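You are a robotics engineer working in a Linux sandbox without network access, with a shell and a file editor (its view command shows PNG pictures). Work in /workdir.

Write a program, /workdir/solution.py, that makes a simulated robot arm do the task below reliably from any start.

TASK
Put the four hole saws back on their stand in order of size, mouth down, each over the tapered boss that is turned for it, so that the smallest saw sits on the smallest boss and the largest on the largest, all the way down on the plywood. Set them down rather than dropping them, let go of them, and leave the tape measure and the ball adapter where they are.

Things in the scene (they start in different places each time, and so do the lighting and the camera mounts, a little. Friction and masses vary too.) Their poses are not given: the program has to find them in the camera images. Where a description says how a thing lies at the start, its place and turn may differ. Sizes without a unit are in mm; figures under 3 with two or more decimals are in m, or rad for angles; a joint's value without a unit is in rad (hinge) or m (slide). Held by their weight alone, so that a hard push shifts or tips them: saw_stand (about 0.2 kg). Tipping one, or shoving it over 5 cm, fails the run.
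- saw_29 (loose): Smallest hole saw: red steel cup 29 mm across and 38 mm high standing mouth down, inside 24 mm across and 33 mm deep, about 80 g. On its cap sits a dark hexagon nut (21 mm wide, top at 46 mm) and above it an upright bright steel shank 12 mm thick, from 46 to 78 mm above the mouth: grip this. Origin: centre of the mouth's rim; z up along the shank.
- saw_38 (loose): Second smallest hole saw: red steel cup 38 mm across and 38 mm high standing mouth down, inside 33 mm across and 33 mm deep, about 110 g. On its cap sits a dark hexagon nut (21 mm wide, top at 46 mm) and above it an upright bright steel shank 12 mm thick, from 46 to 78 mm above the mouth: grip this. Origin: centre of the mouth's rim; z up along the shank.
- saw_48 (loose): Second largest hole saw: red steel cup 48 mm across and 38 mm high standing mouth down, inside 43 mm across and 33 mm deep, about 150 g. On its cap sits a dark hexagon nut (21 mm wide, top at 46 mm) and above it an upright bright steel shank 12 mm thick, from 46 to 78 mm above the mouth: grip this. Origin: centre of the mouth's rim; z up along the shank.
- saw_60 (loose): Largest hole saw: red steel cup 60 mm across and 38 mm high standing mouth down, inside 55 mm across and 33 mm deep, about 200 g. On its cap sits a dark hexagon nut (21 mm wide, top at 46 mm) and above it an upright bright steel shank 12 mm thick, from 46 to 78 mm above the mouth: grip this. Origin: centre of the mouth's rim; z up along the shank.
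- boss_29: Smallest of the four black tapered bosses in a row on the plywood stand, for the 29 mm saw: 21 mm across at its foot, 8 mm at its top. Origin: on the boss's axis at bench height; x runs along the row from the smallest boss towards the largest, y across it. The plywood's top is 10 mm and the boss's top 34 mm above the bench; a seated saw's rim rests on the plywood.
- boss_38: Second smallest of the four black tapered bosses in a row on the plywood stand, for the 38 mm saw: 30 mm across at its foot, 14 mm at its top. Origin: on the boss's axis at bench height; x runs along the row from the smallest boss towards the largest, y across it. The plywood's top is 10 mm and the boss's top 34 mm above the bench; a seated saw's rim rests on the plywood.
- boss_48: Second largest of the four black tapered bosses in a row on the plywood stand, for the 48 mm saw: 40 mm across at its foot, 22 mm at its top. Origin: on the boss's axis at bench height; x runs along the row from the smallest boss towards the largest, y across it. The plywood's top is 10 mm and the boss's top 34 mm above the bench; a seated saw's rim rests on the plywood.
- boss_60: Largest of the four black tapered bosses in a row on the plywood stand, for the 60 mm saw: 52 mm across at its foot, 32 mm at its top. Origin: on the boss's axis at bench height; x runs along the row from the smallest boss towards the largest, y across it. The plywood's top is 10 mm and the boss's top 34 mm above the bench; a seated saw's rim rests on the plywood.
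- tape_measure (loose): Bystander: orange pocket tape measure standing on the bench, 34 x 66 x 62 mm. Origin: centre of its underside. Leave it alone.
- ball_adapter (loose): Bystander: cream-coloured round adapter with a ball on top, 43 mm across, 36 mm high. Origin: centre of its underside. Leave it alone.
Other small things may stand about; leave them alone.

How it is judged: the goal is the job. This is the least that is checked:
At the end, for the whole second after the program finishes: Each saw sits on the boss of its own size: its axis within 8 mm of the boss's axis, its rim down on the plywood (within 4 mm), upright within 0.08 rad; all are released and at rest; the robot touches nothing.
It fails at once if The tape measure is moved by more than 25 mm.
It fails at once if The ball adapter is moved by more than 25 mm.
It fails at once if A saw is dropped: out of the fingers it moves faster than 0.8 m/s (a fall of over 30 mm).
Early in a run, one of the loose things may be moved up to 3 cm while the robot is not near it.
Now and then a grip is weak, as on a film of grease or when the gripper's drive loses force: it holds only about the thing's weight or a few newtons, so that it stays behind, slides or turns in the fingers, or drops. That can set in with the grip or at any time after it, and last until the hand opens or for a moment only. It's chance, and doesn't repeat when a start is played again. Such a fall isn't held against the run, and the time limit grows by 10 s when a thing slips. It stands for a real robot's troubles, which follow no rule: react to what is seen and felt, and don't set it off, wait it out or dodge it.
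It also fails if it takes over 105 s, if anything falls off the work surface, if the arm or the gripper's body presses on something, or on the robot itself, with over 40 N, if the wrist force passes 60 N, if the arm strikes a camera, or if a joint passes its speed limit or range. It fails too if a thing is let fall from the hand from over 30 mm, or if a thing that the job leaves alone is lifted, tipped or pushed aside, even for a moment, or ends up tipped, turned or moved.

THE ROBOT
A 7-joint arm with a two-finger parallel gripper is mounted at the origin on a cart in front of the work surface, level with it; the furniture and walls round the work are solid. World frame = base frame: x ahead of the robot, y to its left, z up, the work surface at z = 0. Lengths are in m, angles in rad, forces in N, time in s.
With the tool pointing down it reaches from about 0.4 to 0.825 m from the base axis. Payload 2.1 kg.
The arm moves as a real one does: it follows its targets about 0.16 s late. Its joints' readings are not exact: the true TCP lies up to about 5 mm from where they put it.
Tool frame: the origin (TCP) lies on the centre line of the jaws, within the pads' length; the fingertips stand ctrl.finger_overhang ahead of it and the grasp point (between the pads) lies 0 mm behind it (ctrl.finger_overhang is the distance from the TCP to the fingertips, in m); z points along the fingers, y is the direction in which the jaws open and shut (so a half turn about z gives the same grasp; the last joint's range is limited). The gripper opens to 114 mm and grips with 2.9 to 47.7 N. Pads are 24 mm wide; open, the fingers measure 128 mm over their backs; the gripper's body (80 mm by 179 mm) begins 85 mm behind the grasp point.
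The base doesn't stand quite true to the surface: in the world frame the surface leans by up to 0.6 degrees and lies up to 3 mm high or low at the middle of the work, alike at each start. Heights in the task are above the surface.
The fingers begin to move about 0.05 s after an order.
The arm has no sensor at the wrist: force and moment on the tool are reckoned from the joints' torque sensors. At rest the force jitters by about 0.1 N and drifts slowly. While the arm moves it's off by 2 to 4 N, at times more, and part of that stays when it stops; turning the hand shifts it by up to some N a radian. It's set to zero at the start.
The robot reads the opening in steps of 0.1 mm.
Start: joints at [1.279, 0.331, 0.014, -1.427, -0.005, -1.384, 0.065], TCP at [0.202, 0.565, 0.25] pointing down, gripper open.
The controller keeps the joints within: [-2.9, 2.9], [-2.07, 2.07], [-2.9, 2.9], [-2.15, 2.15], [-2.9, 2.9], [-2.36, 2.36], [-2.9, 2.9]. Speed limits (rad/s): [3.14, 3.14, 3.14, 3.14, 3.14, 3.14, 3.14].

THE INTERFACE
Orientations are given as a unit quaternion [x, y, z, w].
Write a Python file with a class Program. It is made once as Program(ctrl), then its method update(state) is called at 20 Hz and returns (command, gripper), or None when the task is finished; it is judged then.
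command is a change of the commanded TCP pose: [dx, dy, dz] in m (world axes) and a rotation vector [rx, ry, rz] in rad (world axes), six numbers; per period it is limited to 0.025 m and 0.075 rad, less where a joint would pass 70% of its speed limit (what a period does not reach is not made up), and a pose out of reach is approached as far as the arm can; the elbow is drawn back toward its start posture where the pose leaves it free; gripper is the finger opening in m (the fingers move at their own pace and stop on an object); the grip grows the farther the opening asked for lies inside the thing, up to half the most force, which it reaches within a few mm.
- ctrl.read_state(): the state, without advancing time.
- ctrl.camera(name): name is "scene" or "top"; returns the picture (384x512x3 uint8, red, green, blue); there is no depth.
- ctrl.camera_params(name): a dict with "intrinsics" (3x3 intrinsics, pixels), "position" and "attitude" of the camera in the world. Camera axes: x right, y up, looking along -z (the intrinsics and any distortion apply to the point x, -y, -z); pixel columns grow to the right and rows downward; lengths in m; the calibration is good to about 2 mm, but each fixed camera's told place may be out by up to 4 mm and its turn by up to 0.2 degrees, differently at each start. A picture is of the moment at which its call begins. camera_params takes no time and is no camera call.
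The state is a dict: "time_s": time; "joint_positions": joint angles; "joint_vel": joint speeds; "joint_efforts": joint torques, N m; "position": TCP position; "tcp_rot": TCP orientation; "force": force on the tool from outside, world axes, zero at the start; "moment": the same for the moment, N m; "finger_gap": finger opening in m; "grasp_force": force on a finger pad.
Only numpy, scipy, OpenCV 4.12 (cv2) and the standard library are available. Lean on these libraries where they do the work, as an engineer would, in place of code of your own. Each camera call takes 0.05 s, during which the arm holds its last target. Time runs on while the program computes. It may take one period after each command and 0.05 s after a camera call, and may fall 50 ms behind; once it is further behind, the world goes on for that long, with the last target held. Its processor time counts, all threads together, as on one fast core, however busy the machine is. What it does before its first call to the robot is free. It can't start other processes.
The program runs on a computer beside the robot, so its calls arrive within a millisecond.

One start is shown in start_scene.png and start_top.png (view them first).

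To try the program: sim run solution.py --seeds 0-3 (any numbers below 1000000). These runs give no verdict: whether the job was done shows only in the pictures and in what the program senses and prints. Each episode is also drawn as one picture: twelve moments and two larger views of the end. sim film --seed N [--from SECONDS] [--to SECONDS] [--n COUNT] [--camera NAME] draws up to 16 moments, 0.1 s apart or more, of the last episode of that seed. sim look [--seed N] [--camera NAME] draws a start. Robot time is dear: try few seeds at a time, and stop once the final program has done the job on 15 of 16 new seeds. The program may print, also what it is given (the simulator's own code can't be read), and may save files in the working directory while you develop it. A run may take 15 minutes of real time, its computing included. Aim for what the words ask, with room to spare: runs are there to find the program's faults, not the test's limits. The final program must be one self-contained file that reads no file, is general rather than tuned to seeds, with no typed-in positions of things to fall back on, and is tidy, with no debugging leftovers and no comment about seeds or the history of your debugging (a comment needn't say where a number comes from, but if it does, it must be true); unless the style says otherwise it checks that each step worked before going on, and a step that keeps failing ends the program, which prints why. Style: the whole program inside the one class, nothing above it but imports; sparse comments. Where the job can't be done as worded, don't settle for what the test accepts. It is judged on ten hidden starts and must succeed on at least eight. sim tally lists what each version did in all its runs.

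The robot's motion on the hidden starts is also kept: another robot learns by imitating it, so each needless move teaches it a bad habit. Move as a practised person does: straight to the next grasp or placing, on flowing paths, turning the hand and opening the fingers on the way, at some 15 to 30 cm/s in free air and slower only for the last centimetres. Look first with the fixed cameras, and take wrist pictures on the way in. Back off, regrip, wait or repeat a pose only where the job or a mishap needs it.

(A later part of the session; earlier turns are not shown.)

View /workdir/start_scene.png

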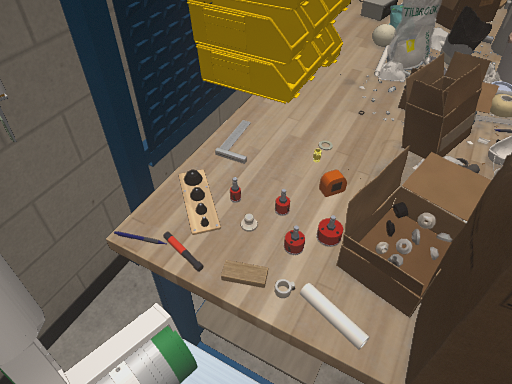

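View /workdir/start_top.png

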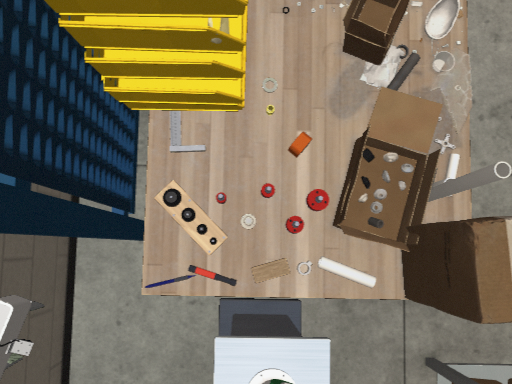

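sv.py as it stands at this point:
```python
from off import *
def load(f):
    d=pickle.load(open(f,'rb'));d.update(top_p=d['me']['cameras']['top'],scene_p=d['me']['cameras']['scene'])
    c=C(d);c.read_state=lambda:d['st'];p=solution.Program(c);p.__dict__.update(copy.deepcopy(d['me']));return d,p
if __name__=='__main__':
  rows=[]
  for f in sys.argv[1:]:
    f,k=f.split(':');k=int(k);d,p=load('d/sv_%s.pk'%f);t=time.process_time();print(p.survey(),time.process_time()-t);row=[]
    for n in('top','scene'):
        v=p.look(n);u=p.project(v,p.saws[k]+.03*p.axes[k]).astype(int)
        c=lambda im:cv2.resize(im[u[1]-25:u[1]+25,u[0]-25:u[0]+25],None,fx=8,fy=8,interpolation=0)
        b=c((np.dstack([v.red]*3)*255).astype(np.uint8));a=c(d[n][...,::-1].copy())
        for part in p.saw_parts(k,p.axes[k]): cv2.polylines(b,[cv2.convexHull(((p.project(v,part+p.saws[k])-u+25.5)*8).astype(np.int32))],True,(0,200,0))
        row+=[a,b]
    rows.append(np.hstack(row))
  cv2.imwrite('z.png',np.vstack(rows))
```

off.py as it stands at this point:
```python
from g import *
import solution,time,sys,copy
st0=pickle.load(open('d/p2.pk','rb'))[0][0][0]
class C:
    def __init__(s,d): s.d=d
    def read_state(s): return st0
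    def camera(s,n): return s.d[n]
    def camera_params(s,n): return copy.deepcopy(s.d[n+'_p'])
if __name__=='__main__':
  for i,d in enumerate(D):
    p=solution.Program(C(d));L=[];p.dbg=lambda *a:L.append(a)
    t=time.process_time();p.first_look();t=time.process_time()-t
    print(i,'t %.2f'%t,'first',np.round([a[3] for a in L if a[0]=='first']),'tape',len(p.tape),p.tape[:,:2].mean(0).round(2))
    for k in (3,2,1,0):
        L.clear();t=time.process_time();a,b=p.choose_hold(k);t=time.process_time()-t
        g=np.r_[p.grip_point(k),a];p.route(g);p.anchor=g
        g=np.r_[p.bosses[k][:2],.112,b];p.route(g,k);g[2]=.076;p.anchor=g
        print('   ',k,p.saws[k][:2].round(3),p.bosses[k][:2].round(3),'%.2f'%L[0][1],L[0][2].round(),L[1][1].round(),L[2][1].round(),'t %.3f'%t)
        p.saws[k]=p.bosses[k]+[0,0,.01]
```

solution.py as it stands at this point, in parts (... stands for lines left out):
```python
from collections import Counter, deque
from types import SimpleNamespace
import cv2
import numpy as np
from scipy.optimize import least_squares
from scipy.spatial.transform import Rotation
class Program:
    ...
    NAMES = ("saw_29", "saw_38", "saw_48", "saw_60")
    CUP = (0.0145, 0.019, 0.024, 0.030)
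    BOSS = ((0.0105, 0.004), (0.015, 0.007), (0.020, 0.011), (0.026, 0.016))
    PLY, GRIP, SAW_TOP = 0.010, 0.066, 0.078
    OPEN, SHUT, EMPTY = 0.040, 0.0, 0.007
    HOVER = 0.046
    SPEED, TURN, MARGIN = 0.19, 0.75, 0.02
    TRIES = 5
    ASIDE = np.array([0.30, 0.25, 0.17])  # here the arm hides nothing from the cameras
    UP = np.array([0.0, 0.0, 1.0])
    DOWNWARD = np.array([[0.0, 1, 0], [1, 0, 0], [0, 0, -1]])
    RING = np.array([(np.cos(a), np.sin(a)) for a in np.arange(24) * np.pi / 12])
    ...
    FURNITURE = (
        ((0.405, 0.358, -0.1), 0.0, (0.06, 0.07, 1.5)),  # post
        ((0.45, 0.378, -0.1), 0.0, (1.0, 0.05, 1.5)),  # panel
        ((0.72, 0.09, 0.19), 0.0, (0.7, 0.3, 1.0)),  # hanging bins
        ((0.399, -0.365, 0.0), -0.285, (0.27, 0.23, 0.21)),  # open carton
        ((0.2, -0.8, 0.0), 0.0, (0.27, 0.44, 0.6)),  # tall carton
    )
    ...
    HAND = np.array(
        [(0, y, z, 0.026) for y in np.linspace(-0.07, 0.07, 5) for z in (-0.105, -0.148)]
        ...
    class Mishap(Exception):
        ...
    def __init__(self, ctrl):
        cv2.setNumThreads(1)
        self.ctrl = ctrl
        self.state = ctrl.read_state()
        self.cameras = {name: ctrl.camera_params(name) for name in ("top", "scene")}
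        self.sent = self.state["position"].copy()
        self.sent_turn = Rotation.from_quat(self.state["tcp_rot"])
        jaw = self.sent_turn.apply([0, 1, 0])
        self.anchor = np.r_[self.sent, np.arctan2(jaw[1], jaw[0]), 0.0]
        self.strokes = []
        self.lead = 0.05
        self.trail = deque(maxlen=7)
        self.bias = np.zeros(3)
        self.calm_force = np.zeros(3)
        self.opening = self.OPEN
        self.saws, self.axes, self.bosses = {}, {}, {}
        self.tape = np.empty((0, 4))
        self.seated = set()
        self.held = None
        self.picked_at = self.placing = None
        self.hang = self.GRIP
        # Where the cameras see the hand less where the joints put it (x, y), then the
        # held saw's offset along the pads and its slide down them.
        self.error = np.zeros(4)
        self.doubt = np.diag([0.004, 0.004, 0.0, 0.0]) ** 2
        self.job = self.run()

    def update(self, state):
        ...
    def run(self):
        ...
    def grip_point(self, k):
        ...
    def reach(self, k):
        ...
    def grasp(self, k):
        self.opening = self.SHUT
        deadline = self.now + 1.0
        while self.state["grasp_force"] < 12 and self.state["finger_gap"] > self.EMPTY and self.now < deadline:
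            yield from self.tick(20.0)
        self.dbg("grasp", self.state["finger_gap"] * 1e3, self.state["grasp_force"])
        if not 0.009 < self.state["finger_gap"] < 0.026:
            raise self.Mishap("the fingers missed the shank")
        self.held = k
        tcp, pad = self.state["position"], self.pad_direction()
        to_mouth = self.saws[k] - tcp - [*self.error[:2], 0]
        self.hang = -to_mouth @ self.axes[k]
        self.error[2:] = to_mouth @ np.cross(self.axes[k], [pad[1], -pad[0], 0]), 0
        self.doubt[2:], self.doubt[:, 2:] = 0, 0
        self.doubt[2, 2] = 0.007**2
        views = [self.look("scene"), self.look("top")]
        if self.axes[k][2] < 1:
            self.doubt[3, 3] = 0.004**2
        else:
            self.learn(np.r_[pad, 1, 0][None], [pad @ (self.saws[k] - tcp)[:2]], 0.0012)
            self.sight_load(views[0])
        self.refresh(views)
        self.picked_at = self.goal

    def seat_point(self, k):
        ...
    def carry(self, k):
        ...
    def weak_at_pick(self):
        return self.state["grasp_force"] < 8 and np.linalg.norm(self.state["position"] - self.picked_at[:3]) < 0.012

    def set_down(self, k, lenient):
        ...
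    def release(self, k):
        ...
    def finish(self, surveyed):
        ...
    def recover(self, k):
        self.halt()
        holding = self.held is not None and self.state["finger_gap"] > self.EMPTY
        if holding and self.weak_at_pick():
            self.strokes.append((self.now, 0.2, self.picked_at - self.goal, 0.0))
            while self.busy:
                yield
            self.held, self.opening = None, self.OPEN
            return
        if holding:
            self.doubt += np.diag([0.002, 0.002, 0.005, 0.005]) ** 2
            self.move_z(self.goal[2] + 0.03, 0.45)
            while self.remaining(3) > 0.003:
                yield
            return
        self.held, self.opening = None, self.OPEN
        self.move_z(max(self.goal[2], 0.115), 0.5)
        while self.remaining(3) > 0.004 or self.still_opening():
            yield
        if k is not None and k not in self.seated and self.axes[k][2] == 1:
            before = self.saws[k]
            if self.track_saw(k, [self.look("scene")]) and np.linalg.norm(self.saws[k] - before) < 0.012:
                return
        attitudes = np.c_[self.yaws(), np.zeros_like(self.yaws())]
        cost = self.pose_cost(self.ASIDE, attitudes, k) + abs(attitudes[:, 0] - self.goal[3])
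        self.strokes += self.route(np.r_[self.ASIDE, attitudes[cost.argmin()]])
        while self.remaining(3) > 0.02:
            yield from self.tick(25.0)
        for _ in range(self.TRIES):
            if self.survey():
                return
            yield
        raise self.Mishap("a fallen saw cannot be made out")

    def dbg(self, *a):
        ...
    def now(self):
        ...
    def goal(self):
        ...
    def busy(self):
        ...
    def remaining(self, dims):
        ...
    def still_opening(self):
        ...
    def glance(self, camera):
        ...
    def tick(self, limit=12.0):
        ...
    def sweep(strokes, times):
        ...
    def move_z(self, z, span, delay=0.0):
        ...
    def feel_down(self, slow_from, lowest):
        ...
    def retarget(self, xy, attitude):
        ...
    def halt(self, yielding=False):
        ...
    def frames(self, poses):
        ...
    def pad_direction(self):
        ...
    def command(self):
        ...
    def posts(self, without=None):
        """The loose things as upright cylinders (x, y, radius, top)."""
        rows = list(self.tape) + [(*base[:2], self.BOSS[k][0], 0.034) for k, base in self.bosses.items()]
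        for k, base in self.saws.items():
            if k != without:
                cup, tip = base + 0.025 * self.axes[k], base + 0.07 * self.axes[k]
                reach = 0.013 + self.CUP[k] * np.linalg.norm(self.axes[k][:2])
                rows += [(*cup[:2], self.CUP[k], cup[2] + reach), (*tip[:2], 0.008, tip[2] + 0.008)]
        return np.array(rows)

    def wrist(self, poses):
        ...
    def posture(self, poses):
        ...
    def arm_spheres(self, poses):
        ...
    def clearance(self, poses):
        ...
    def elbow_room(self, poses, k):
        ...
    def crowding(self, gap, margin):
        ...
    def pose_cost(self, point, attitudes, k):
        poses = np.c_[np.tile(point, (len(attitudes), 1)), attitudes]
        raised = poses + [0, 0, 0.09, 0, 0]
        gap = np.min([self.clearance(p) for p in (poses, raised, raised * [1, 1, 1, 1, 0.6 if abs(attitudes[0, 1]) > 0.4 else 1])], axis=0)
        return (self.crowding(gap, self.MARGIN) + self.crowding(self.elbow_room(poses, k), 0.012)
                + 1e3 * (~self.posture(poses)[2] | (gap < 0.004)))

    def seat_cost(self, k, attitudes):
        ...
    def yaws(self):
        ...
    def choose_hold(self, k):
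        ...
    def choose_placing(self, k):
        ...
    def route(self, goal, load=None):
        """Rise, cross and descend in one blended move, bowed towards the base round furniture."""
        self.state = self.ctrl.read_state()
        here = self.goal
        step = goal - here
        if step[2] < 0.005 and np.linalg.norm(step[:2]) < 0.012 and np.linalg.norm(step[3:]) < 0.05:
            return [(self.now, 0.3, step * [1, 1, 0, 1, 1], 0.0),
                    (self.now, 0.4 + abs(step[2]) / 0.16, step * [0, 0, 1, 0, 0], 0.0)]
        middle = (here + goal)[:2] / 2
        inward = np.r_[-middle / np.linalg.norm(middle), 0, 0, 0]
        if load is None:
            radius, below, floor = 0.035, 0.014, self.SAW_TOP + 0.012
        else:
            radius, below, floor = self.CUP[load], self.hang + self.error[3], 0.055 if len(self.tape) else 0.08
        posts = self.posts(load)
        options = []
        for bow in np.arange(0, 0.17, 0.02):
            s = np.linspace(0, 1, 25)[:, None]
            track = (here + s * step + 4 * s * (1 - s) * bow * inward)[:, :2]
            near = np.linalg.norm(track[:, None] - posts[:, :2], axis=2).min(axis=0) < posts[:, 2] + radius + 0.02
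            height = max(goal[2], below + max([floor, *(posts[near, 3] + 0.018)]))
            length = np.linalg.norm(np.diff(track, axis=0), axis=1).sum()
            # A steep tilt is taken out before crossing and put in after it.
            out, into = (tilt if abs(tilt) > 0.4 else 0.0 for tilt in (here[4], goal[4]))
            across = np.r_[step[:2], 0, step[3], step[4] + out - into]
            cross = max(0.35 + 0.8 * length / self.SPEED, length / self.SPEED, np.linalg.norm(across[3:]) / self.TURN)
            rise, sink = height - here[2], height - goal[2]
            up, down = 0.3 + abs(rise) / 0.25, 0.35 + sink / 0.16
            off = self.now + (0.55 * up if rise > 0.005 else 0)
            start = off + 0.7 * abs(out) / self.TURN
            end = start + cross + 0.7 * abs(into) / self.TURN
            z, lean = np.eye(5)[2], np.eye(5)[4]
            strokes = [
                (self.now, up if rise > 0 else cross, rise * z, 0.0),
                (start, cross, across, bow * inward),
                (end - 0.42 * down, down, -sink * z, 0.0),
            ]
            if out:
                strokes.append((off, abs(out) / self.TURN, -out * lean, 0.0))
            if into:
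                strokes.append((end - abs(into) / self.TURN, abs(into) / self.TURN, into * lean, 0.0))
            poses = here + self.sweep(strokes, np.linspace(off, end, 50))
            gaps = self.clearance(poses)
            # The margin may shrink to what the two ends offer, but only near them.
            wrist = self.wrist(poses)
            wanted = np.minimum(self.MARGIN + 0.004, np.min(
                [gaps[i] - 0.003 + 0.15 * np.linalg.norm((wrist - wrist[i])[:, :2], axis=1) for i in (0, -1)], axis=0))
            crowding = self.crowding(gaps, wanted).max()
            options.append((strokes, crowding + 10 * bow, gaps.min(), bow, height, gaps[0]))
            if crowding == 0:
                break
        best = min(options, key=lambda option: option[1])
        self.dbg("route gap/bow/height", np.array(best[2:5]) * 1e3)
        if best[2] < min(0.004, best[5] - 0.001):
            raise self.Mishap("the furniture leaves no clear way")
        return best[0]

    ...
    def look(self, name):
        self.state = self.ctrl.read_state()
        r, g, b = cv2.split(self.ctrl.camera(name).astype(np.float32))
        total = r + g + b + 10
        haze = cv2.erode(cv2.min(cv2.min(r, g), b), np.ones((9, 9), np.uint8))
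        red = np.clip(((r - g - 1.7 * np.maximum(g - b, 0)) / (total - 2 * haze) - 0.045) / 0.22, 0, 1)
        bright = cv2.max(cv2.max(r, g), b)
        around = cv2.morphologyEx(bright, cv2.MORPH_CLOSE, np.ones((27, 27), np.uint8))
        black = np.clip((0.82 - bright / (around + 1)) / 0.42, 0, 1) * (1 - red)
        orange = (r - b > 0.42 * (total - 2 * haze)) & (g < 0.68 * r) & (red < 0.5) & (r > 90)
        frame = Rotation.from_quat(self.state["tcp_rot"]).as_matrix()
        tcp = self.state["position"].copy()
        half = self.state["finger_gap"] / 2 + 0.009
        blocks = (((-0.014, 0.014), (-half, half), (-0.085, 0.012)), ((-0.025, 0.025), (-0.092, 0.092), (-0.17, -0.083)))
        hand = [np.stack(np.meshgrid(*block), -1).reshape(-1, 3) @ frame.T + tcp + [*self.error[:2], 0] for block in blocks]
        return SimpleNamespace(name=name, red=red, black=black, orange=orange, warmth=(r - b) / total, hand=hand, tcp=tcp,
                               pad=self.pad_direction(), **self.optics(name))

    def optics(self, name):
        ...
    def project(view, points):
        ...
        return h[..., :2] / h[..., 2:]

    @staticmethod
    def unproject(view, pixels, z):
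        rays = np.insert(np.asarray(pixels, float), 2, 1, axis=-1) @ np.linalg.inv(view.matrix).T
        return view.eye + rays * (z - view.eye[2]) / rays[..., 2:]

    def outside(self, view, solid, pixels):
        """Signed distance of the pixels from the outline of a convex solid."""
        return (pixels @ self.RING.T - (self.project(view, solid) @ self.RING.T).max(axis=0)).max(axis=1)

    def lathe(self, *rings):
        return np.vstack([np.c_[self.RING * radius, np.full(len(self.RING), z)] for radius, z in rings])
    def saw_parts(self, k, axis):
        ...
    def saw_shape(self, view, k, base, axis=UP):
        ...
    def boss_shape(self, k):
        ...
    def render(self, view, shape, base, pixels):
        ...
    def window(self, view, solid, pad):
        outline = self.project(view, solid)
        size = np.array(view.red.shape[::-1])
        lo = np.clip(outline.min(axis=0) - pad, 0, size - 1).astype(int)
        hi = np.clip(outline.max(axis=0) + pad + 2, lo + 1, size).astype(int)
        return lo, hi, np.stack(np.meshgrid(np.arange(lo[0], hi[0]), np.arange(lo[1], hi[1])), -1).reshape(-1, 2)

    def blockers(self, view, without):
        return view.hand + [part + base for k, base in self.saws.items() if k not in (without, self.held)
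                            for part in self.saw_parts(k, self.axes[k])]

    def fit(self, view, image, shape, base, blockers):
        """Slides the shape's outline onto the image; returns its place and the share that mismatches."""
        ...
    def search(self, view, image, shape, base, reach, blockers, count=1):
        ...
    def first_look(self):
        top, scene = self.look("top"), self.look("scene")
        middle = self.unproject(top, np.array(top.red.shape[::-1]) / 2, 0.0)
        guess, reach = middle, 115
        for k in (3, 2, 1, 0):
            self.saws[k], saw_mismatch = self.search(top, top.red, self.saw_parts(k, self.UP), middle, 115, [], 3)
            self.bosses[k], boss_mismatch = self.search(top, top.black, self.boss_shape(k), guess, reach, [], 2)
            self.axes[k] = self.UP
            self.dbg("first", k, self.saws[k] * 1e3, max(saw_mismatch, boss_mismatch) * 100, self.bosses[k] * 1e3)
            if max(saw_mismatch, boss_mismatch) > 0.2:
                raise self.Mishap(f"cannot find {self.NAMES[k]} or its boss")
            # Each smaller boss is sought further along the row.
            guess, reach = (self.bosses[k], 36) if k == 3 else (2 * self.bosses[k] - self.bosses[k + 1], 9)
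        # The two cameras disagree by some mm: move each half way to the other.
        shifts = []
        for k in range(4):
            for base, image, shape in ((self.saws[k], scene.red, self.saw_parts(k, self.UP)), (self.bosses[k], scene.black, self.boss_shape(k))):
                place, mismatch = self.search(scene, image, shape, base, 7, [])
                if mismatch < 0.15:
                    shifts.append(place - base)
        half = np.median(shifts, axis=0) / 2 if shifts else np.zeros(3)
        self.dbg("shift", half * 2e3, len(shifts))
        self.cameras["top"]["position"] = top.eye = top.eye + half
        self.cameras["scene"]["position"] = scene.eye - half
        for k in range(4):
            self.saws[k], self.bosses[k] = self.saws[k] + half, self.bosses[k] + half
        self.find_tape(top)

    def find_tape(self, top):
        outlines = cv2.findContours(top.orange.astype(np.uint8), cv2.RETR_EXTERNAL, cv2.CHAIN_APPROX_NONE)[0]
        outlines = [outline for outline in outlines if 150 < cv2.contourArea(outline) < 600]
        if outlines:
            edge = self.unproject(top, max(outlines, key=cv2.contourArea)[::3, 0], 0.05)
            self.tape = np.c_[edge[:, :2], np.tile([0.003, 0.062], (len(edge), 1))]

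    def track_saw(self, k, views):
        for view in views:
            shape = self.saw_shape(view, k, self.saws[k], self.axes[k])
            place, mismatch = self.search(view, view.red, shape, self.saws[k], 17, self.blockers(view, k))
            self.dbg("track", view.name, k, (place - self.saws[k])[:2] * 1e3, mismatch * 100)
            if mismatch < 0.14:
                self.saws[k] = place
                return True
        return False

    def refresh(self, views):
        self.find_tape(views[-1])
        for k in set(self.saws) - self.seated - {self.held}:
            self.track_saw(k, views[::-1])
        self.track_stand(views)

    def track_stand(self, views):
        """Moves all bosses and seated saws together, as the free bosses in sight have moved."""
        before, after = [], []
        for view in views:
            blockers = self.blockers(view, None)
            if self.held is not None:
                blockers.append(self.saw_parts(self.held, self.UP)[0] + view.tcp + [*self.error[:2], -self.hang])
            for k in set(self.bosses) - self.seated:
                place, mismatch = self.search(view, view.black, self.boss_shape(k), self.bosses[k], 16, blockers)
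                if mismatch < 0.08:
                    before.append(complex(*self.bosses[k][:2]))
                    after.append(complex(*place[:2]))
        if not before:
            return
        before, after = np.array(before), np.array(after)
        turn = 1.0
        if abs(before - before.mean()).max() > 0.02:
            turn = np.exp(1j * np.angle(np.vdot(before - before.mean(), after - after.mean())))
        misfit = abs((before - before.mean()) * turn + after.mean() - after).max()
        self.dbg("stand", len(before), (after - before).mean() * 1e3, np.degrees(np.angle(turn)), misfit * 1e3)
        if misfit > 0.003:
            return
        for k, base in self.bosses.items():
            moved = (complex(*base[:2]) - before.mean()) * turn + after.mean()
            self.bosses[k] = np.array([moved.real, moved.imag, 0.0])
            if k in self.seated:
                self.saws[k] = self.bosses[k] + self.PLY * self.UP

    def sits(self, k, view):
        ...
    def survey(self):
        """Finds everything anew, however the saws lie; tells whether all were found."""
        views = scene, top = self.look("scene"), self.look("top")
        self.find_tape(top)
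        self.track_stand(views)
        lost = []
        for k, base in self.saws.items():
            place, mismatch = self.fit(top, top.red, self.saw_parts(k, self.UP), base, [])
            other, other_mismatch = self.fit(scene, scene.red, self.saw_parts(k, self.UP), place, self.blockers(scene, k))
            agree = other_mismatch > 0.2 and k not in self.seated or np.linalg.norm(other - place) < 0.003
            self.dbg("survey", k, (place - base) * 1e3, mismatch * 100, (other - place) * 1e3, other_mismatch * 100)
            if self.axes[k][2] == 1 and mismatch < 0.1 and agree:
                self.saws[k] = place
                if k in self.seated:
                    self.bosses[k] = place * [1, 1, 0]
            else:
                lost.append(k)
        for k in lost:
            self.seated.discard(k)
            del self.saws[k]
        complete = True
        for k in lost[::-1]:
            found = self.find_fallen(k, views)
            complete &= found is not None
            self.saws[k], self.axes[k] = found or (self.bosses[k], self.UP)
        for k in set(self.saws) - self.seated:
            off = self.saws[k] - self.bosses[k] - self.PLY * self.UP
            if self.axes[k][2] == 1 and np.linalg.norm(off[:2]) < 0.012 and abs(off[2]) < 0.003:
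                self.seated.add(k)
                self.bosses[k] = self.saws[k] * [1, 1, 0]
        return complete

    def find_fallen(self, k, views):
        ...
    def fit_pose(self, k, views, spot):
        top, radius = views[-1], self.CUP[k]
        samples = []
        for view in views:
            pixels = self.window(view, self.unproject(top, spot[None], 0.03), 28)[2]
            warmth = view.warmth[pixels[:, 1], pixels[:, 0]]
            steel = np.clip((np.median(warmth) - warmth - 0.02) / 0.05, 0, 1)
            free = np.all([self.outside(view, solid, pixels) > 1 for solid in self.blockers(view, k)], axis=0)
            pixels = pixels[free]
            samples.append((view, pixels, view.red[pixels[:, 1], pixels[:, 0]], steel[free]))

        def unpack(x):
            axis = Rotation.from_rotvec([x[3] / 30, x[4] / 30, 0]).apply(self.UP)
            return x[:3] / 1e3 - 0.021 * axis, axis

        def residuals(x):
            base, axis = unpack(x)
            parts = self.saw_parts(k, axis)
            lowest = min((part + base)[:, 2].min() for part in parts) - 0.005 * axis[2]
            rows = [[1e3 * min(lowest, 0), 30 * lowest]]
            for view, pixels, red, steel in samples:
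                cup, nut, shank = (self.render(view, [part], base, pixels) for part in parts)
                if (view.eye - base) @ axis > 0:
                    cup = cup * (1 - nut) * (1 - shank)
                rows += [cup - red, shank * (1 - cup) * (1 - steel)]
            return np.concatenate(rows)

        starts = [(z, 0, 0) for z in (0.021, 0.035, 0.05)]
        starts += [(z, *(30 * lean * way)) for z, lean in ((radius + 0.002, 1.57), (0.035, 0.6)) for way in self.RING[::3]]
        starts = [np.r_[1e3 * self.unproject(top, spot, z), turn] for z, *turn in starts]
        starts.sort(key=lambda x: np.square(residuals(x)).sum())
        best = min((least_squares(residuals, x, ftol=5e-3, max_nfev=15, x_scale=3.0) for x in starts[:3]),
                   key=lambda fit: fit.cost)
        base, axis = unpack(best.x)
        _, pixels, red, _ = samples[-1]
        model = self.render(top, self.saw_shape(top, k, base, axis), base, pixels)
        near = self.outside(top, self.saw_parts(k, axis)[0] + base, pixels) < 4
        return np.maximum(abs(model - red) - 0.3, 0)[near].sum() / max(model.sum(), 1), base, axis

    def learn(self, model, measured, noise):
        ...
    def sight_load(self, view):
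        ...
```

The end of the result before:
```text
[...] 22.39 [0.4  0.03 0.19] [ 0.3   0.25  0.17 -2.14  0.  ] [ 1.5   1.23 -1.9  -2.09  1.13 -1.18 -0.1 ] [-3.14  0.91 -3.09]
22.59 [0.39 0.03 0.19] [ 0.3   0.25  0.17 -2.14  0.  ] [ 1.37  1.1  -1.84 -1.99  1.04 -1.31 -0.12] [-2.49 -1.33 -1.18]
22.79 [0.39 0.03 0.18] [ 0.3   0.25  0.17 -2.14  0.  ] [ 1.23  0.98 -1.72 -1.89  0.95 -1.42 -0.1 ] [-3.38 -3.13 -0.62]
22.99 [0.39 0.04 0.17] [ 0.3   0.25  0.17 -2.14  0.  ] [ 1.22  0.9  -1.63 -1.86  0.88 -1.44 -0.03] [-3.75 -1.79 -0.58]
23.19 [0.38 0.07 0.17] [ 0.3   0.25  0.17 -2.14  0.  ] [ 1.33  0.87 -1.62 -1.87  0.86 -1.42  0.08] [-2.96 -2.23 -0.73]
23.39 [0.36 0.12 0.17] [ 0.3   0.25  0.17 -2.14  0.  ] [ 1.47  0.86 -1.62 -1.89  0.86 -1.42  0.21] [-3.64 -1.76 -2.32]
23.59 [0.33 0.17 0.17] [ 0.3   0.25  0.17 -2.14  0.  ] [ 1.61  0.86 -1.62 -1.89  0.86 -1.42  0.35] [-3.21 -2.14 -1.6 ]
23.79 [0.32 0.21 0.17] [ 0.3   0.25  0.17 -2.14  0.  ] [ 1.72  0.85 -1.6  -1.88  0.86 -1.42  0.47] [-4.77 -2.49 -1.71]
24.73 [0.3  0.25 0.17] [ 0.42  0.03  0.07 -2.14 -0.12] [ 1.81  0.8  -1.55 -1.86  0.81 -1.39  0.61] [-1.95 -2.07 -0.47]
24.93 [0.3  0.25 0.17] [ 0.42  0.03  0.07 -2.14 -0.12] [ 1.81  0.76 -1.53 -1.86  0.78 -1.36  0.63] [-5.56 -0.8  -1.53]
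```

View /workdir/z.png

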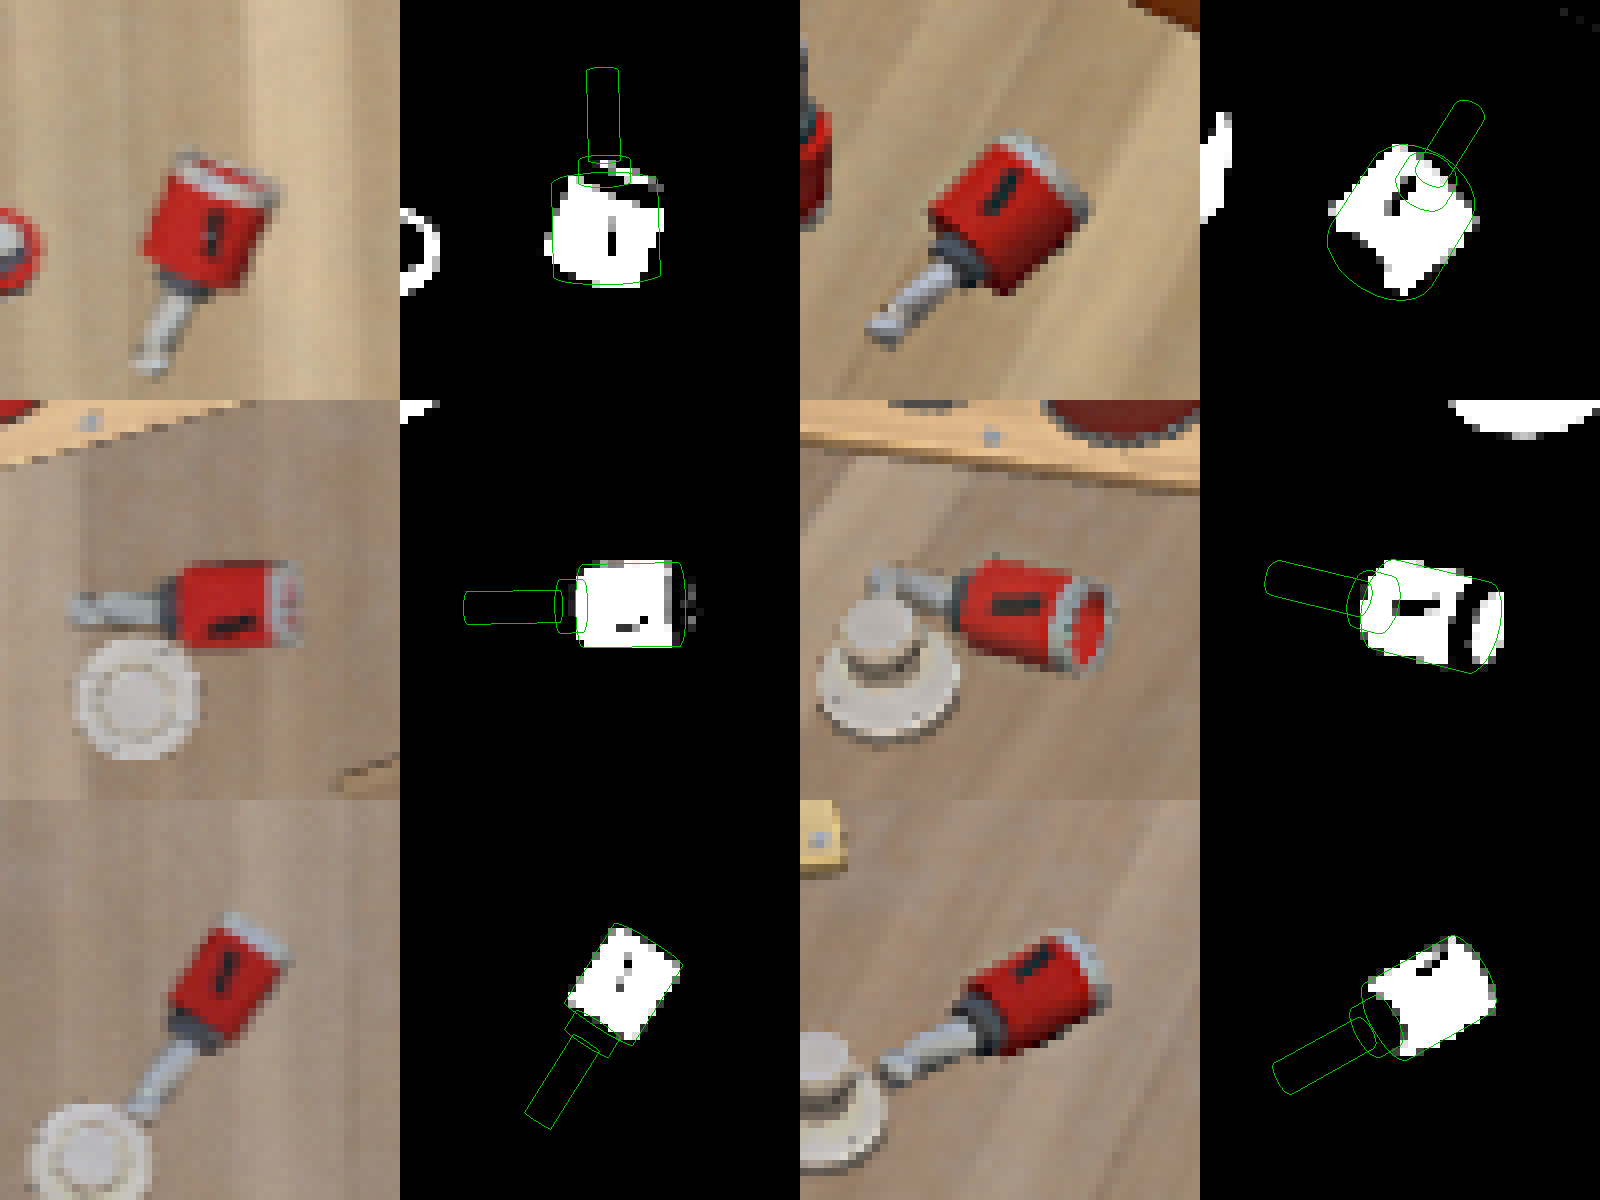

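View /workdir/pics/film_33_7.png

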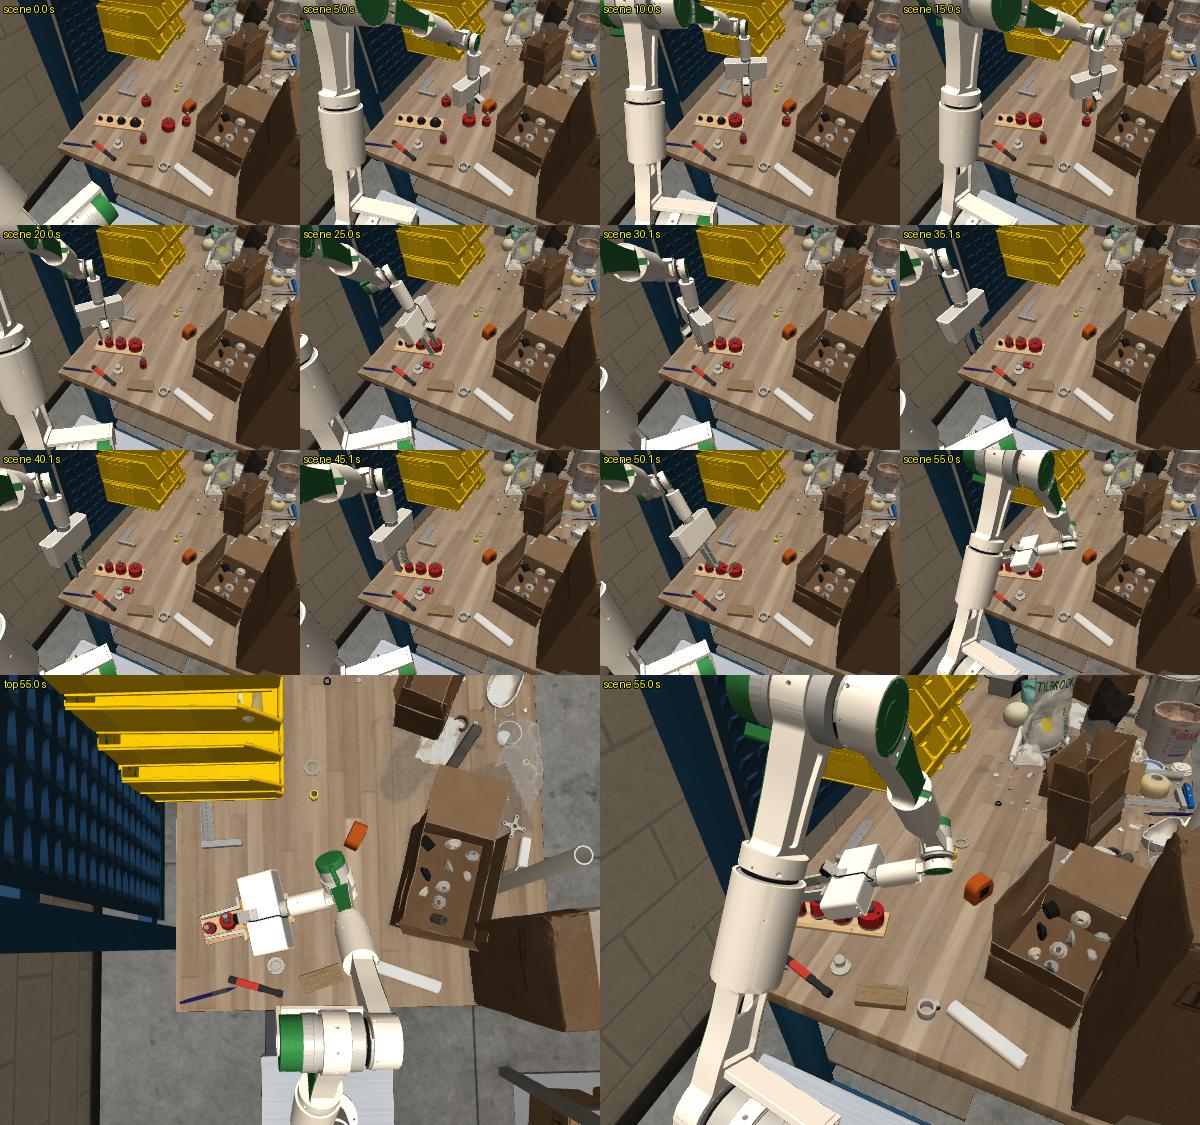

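```bash
cd /workdir; sed -n 1,62p o.txt; python3 -c "
import pickle;print(pickle.load(open('d/sv_16271556_1.pk','rb'))['me']['saws'])"
```

```text
seed 2: ran (57.5 s, 3.7 s of it while the program computed)
  peaks (forces smoothed over 0.04 s; joint_speed as a share of its limit): {'wrist_N': 8.49, 'joint_speed': 0.53}
  printed:
    0.05 first 3 [453.6 -15.5   0. ] 1.6 [457.8 164.8   0. ]
    0.05 first 2 [633.5  32.4   0. ] 1.9 [494.7 219.8   0. ]
    0.05 first 1 [579.1 -89.1   0. ] 2.4 [525.7 265.7   0. ]
    0.05 first 0 [530.8  31.7   0. ] 4.0 [551.4 303.8   0. ]
    0.05 shift [-5.4  2.8  0. ] 8
    0.05 hold 0.0 [-19.5   0.  -19.5   0. ]
    0.23 route gap/bow/height [ 28.8   0.  110. ]
    2.62 track top 3 [0. 0.] 1.0
    3.12 track scene 3 [0.3 0.3] 2.9
    4.38 grasp 11.3 23.9
    4.42 load [ 3.6 -0.6] 2.0 err [ 3.3 -1.1  0.3  0. ] bias [ 2.8 -2.2  2.5]
    4.42 track top 0 [ 0.3 -0.1] 27.5
    4.42 track scene 0 [-52.6 -55.9] 11.6
    4.42 track top 1 [ 9.3 27.6] 3.0
    4.42 track top 2 [ 0. -0.] 2.0
    4.42 stand 8 (-0.1-0.2j) 0.0 1.0
    4.47 route gap/bow/height [ 72.6   0.  163.8]
    4.9 s, saw_60: it slipped out of the fingers
    5.22 track scene 3 [ 1.9 -0.8] 2.3
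    5.22 hold 0.8 [-111.2    0.  -111.2    0. ]
    5.28 route gap/bow/height [ 34.8   0.  110. ]
    5.33 track scene 3 [-0. -0.] 2.2
    8.18 grasp 11.3 23.8
    8.22 load [0.8 1.1] 1.8 err [3.7 0.1 0.7 0. ] bias [ 2.9 -2.5  3.1]
    8.22 track top 0 [-36.3  -9.7] inf
    8.22 track scene 0 [-17.9  27.2] 9.2
    8.22 track top 1 [ 0.4 -0.1] 3.0
    8.22 track top 2 [-0. -0.] 2.1
    8.22 stand 8 (-0+0j) -0.0 1.0
    8.28 route gap/bow/height [ 50.2   0.  161.5]
    10.12 load [1.4 1.8] 2.9 err [ 4.   0.8  0.7 -1.5] bias [ 4.1 -2.5  1.3]
    10.12 stand 2 (0.2+0.1j) 0.2 0.4
    11.12 down 0.5 [0.2 0.8 5. ]
    11.18 track top 0 [47.3 -9.9] 56.0
    11.18 track top 1 [-0.  0.] 2.8
    11.18 track top 2 [-0.1  0. ] 2.2
    11.18 stand 1 (0.2-0.2j) 0.0 0.0
    11.32 sits 3 [1.1 0.9] 2.7
    11.32 hold 0.0 [-111.2    0.  -111.2    0. ]
    11.38 route gap/bow/height [ 37.9   0.  120. ]
    12.68 track scene 2 [-0.7  0.5] 4.1
    13.68 grasp 11.3 23.8
    13.72 load [ 0.6 -1.4] 4.2 err [3.7 0.3 1.3 0. ] bias [ 3.2 -0.8  3.7]
    13.72 track top 0 [48.8 45.6] 57.0
    13.72 track scene 0 [30.9 54. ] 63.4
    13.72 track top 1 [0.5 0.3] 2.5
    13.72 stand 5 (-0.3-0.1j) -0.2 0.9
    13.78 route gap/bow/height [ 34.6   0.  130.4]
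    15.62 load [2. 2.] 3.9 err [ 4.   0.9  1.3 -1.8] bias [ 1.  -2.6  3.8]
    15.62 stand 2 (0.2+0.1j) 0.4 0.9
    16.52 down 0.7 [ 0.2 -0.1  6.2]
    16.57 track top 0 [47.5 -7. ] 56.0
    16.57 track top 1 [-0.5 -0.3] 3.0
    16.73 sits 2 [2.4 1.5] 3.3
    16.73 hold 0.5 [-111.2   -6.9 -111.2   -6.9]
    16.77 route gap/bow/height [ 18.3   0.  120. ]
    17.98 track top 1 [ 0. -0.] 3.0
    18.38 track scene 1 [-1.   0.4] 5.1
    19.38 grasp 11.3 23.8
{3: array([0.45497128, 0.16614845, 0.01      ]), 2: array([0.4919529 , 0.22121521, 0.01      ]), 1: array([ 5.85004412e-01, -5.98516492e-02,  6.93889390e-17]), 0: array([4.57660415e-01, 4.38427870e-03, 1.80411242e-16])}
```

```bash
cd /workdir; python3 - <<'E'
exec(open('ed.py').read())
between("    def blockers(","    def fit(",'''    def blockers(self, view, without=None):
        """The solids that may hide or pass for a saw: the hand and the other saws."""
        solids = list(view.hand)
        for k, base in self.saws.items():
            axis = self.axes[k]
            if k == self.held and view.tcp[2] > 0.05:
                base, axis = view.tcp + [*self.error[:2], -self.hang], self.UP
            if k != without:
                solids += [part + base for part in self.saw_parts(k, axis)]
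        return solids

''')
rep('''            blockers = self.blockers(view, None)
            if self.held is not None:
                blockers.append(self.saw_parts(self.held, self.UP)[0] + view.tcp + [*self.error[:2], -self.hang])
''','''            blockers = self.blockers(view)
''')
between("    def track_saw(","    def refresh(",'''    def follow(self, view, image, shape, base, blockers, tolerance):
        """The thing's place, if it is seen where it was or a few cm from there."""
        place, mismatch = self.fit(view, image, shape, base, blockers)
        if np.isfinite(mismatch) and mismatch > tolerance:
            place, mismatch = self.search(view, image, shape, base, 17, blockers)
        self.dbg("track", view.name, (place - base)[:2] * 1e3, mismatch * 100)
        return place if mismatch < tolerance and np.linalg.norm(place - base) < 0.042 else None

    def track_saw(self, k, views):
        for view in views:
            shape = self.saw_shape(view, k, self.saws[k], self.axes[k])
            place = self.follow(view, view.red, shape, self.saws[k], self.blockers(view, k), 0.13)
            if place is not None:
                self.saws[k] = place
                return True
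        return False

''')
rep('''                place, mismatch = self.search(view, view.black, self.boss_shape(k), self.bosses[k], 16, blockers)
                if mismatch < 0.08:''','''                place = self.follow(view, view.black, self.boss_shape(k), self.bosses[k], blockers, 0.09)
                if place is not None:''')
rep('self.state["grasp_force"] < 12 and','self.state["grasp_force"] < self.WEAK and')
rep('''        return self.state["grasp_force"] < 8 and np.linalg.norm(self.state["position"] - self.picked_at[:3]) < 0.012''',
'''        off = self.state["position"] - self.picked_at[:3]
        return self.state["grasp_force"] < self.WEAK and np.linalg.norm(off) < 0.015''')
rep("    HOVER = ","    WEAK = 15.0\n    HOVER = ")
rep("self.now, 0.2, self.picked_at - self.goal, 0.0))\n            while self.busy:","self.now, 0.25, self.picked_at - self.goal, 0.0))\n            while self.busy or self.remaining(3) > 0.004:")
rep("crowding = self.crowding(gaps, wanted).max()","crowding = self.crowding(gaps, wanted).max() + 20 * (~self.posture(poses)[2]).mean()")
rep('''        return (self.crowding(gap, self.MARGIN) + self.crowding(self.elbow_room(poses, k), 0.012)
                + 1e3 * (~self.posture(poses)[2] | (gap < 0.004)))''','''        room = self.elbow_room(poses, k)
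        barred = ~self.posture(poses)[2] | (gap < 0.004) | (room < -0.005)
        return self.crowding(gap, self.MARGIN) + self.crowding(room, 0.012) + 1e3 * barred''')
rep("rows = list(self.tape) + [","rows = [*self.tape, *self.adapter] + [")
rep("self.tape = np.empty((0, 4))","self.tape, self.adapter = [], []")
rep("warmth=(r - b) / total,","steel=steel,")
rep("        frame = Rotation.from_quat(self.state[\"tcp_rot\"]).as_matrix()\n",'''        warmth = (r - b) / total
        steel = np.clip((np.median(warmth[150:280:4, 180:330:4]) - warmth - 0.02) / 0.05, 0, 1) * (bright > 70)
        frame = Rotation.from_quat(self.state["tcp_rot"]).as_matrix()
''')
rep("        self.find_tape(top)\n        self.track_stand(views)","        self.find_tape(top)\n        self.find_adapter(top)\n        self.track_stand(views)")
rep("    def follow(",'''    def find_adapter(self, top):
        shape = [self.lathe((0.0215, 0.0), (0.0215, 0.008))]
        place, mismatch = self.search(top, top.steel, shape, self.middle(top), 90, self.blockers(top), 3)
        self.dbg("adapter", place * 1e3, mismatch * 100)
        self.adapter = [(*place[:2], 0.0215, 0.012), (*place[:2], 0.012, 0.036)] if mismatch < 0.25 else []

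    def follow(''')
rep("        middle = self.unproject(top, np.array(top.red.shape[::-1]) / 2, 0.0)\n","        middle = self.middle(top)\n")
rep("    def outside(",'''    def middle(self, view):
        return self.unproject(view, np.array(view.red.shape[::-1]) / 2, 0.0)

    def outside(''')
between("            pixels = self.window(view, self.unproject(top, spot[None]","        def unpack",'''            pixels = self.window(view, self.unproject(top, spot[None], 0.03), 27)[2]
            for solid in self.blockers(view, k):
                pixels = pixels[self.outside(view, solid, pixels) > 1]
            samples.append((view, pixels, view.red[pixels[:, 1], pixels[:, 0]], view.steel[pixels[:, 1], pixels[:, 0]]))

''')
between("            rows = [[1e3","        base, axis = unpack(best.x)",'''            rows = [[1e3 * min(lowest, 0), 30 * lowest]]
            for view, pixels, red, steel in samples:
                cup, nut, shank = (self.render(view, [part], base, pixels) for part in parts)
                if (view.eye - base) @ axis > 0:
                    cup, trust = cup * (1 - nut) * (1 - shank), 1
                else:  # The bright teeth lie across the cup's outline.
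                    trust = 1 - 0.7 * self.render(view, [parts[0][:len(self.RING)]], base - 0.003 * axis, pixels)
                rows += [trust * (cup - red), 2 * shank * (1 - cup) * (1 - steel)]
            return np.concatenate(rows)

        lying = np.pi / 2 + (0 if k == 0 else np.arctan((radius - 0.006) / 0.04))
        starts = [(z, 0, 0) for z in (0.021, 0.035, 0.05)]
        starts += [(radius + 0.003, *(30 * lying * way)) for way in self.RING]
        starts += [(0.035, *(30 * lean * way)) for lean in (0.5, 1.2) for way in self.RING[::2]]
        starts = [np.r_[1e3 * self.unproject(top, spot, z), turn] for z, *turn in starts]
        starts.sort(key=lambda x: np.square(residuals(x)).sum())
        best = min((least_squares(residuals, x, ftol=5e-3, max_nfev=15, x_scale=3.0) for x in starts[:4]),
                   key=lambda fit: fit.cost)
''')
rep("lying = np.pi / 2 + (0 if k == 0 else np.arctan((radius - 0.006) / 0.04))","lying = np.pi / 2 + 0.8 * np.arctan((radius - 0.006) / 0.04)")
save()
E
OMP_NUM_THREADS=1 python3 sv.py 16271556_1:1 16271557_1:0 16271548_2:0 | grep -v -e survey -e track; OMP_NUM_THREADS=1 python3 - <<'E'
from off import *
for d in D:
    p=solution.Program(C(d));f=p.dbg;p.dbg=lambda *a:0;p.first_look();p.dbg=f;p.find_adapter(p.look('top'))
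E
```

View /workdir/z.png

```text
25.23 adapter [427.4  72.3   0. ] 0.9
25.23 stand 3 (-0.2-0.3j) -0.0 0.7
25.23 fallen 0 [ 23.3 549.2 -49.9  37.3 -78.8  41.5 -45.5] [ 4.700e+00  5.295e+02  3.340e+01  5.000e-01 -5.900e+00 -1.000e+00
  9.980e+01] [ 37.1 316.2 176.8  47.3  36.9  69.7 -61.4]
25.23 fallen 1 [ 17.6 550.7 -49.   35.7 -80.6  39.9 -43.7] [ 38.9 313.6 177.   56.4  43.3  49.7 -75.2]
True 6.644281177
26.66 adapter [368.9 130.    0. ] 6.1
26.66 stand 2 -0j 0.0 0.4
26.66 fallen 0 [ 11.3 399.   77.3  23.4   1.3  96.6 -25.8] [ 42.4 328.4 171.8  21.5 -24.7  94.7 -20.4]
True 1.5533096089999994
37.52 adapter [465.5  75.4   0. ] 7.0
37.52 stand 2 (-0-0j) 0.0 0.5
37.52 fallen 0 [  6.2 546.6  19.   13.8 -85.6  51.7  -0. ] [ 44.  331.  173.8  22.1 -26.3  94.7 -18.5]
True 1.9554164270000012
0.00 adapter [577.9 -57.2   0. ] 0.7
0.00 adapter [465.9  76.1   0. ] 0.3
0.00 adapter [430.2  58.8   0. ] 0.1
0.00 adapter [427.4  72.3   0. ] 0.8
0.00 adapter [411.6  65.4   0. ] 7.9
0.00 adapter [466.2  10.3   0. ] 3.4
0.00 adapter [368.8 130.1   0. ] 1.8
0.00 adapter [426.9  55.1   0. ] 1.0
0.00 adapter [422.6   2.7   0. ] 14.1
0.00 adapter [466.   75.1   0. ] 3.5
0.00 adapter [422.9  70.7   0. ] 1.0
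0.00 adapter [444.7 -26.    0. ] 0.5
0.00 adapter [417.8   7.5   0. ] 0.5
0.00 adapter [458.3  64.    0. ] 0.6
0.00 adapter [466.4 142.1   0. ] 1.3
0.00 adapter [405.   28.9   0. ] 2.0
```

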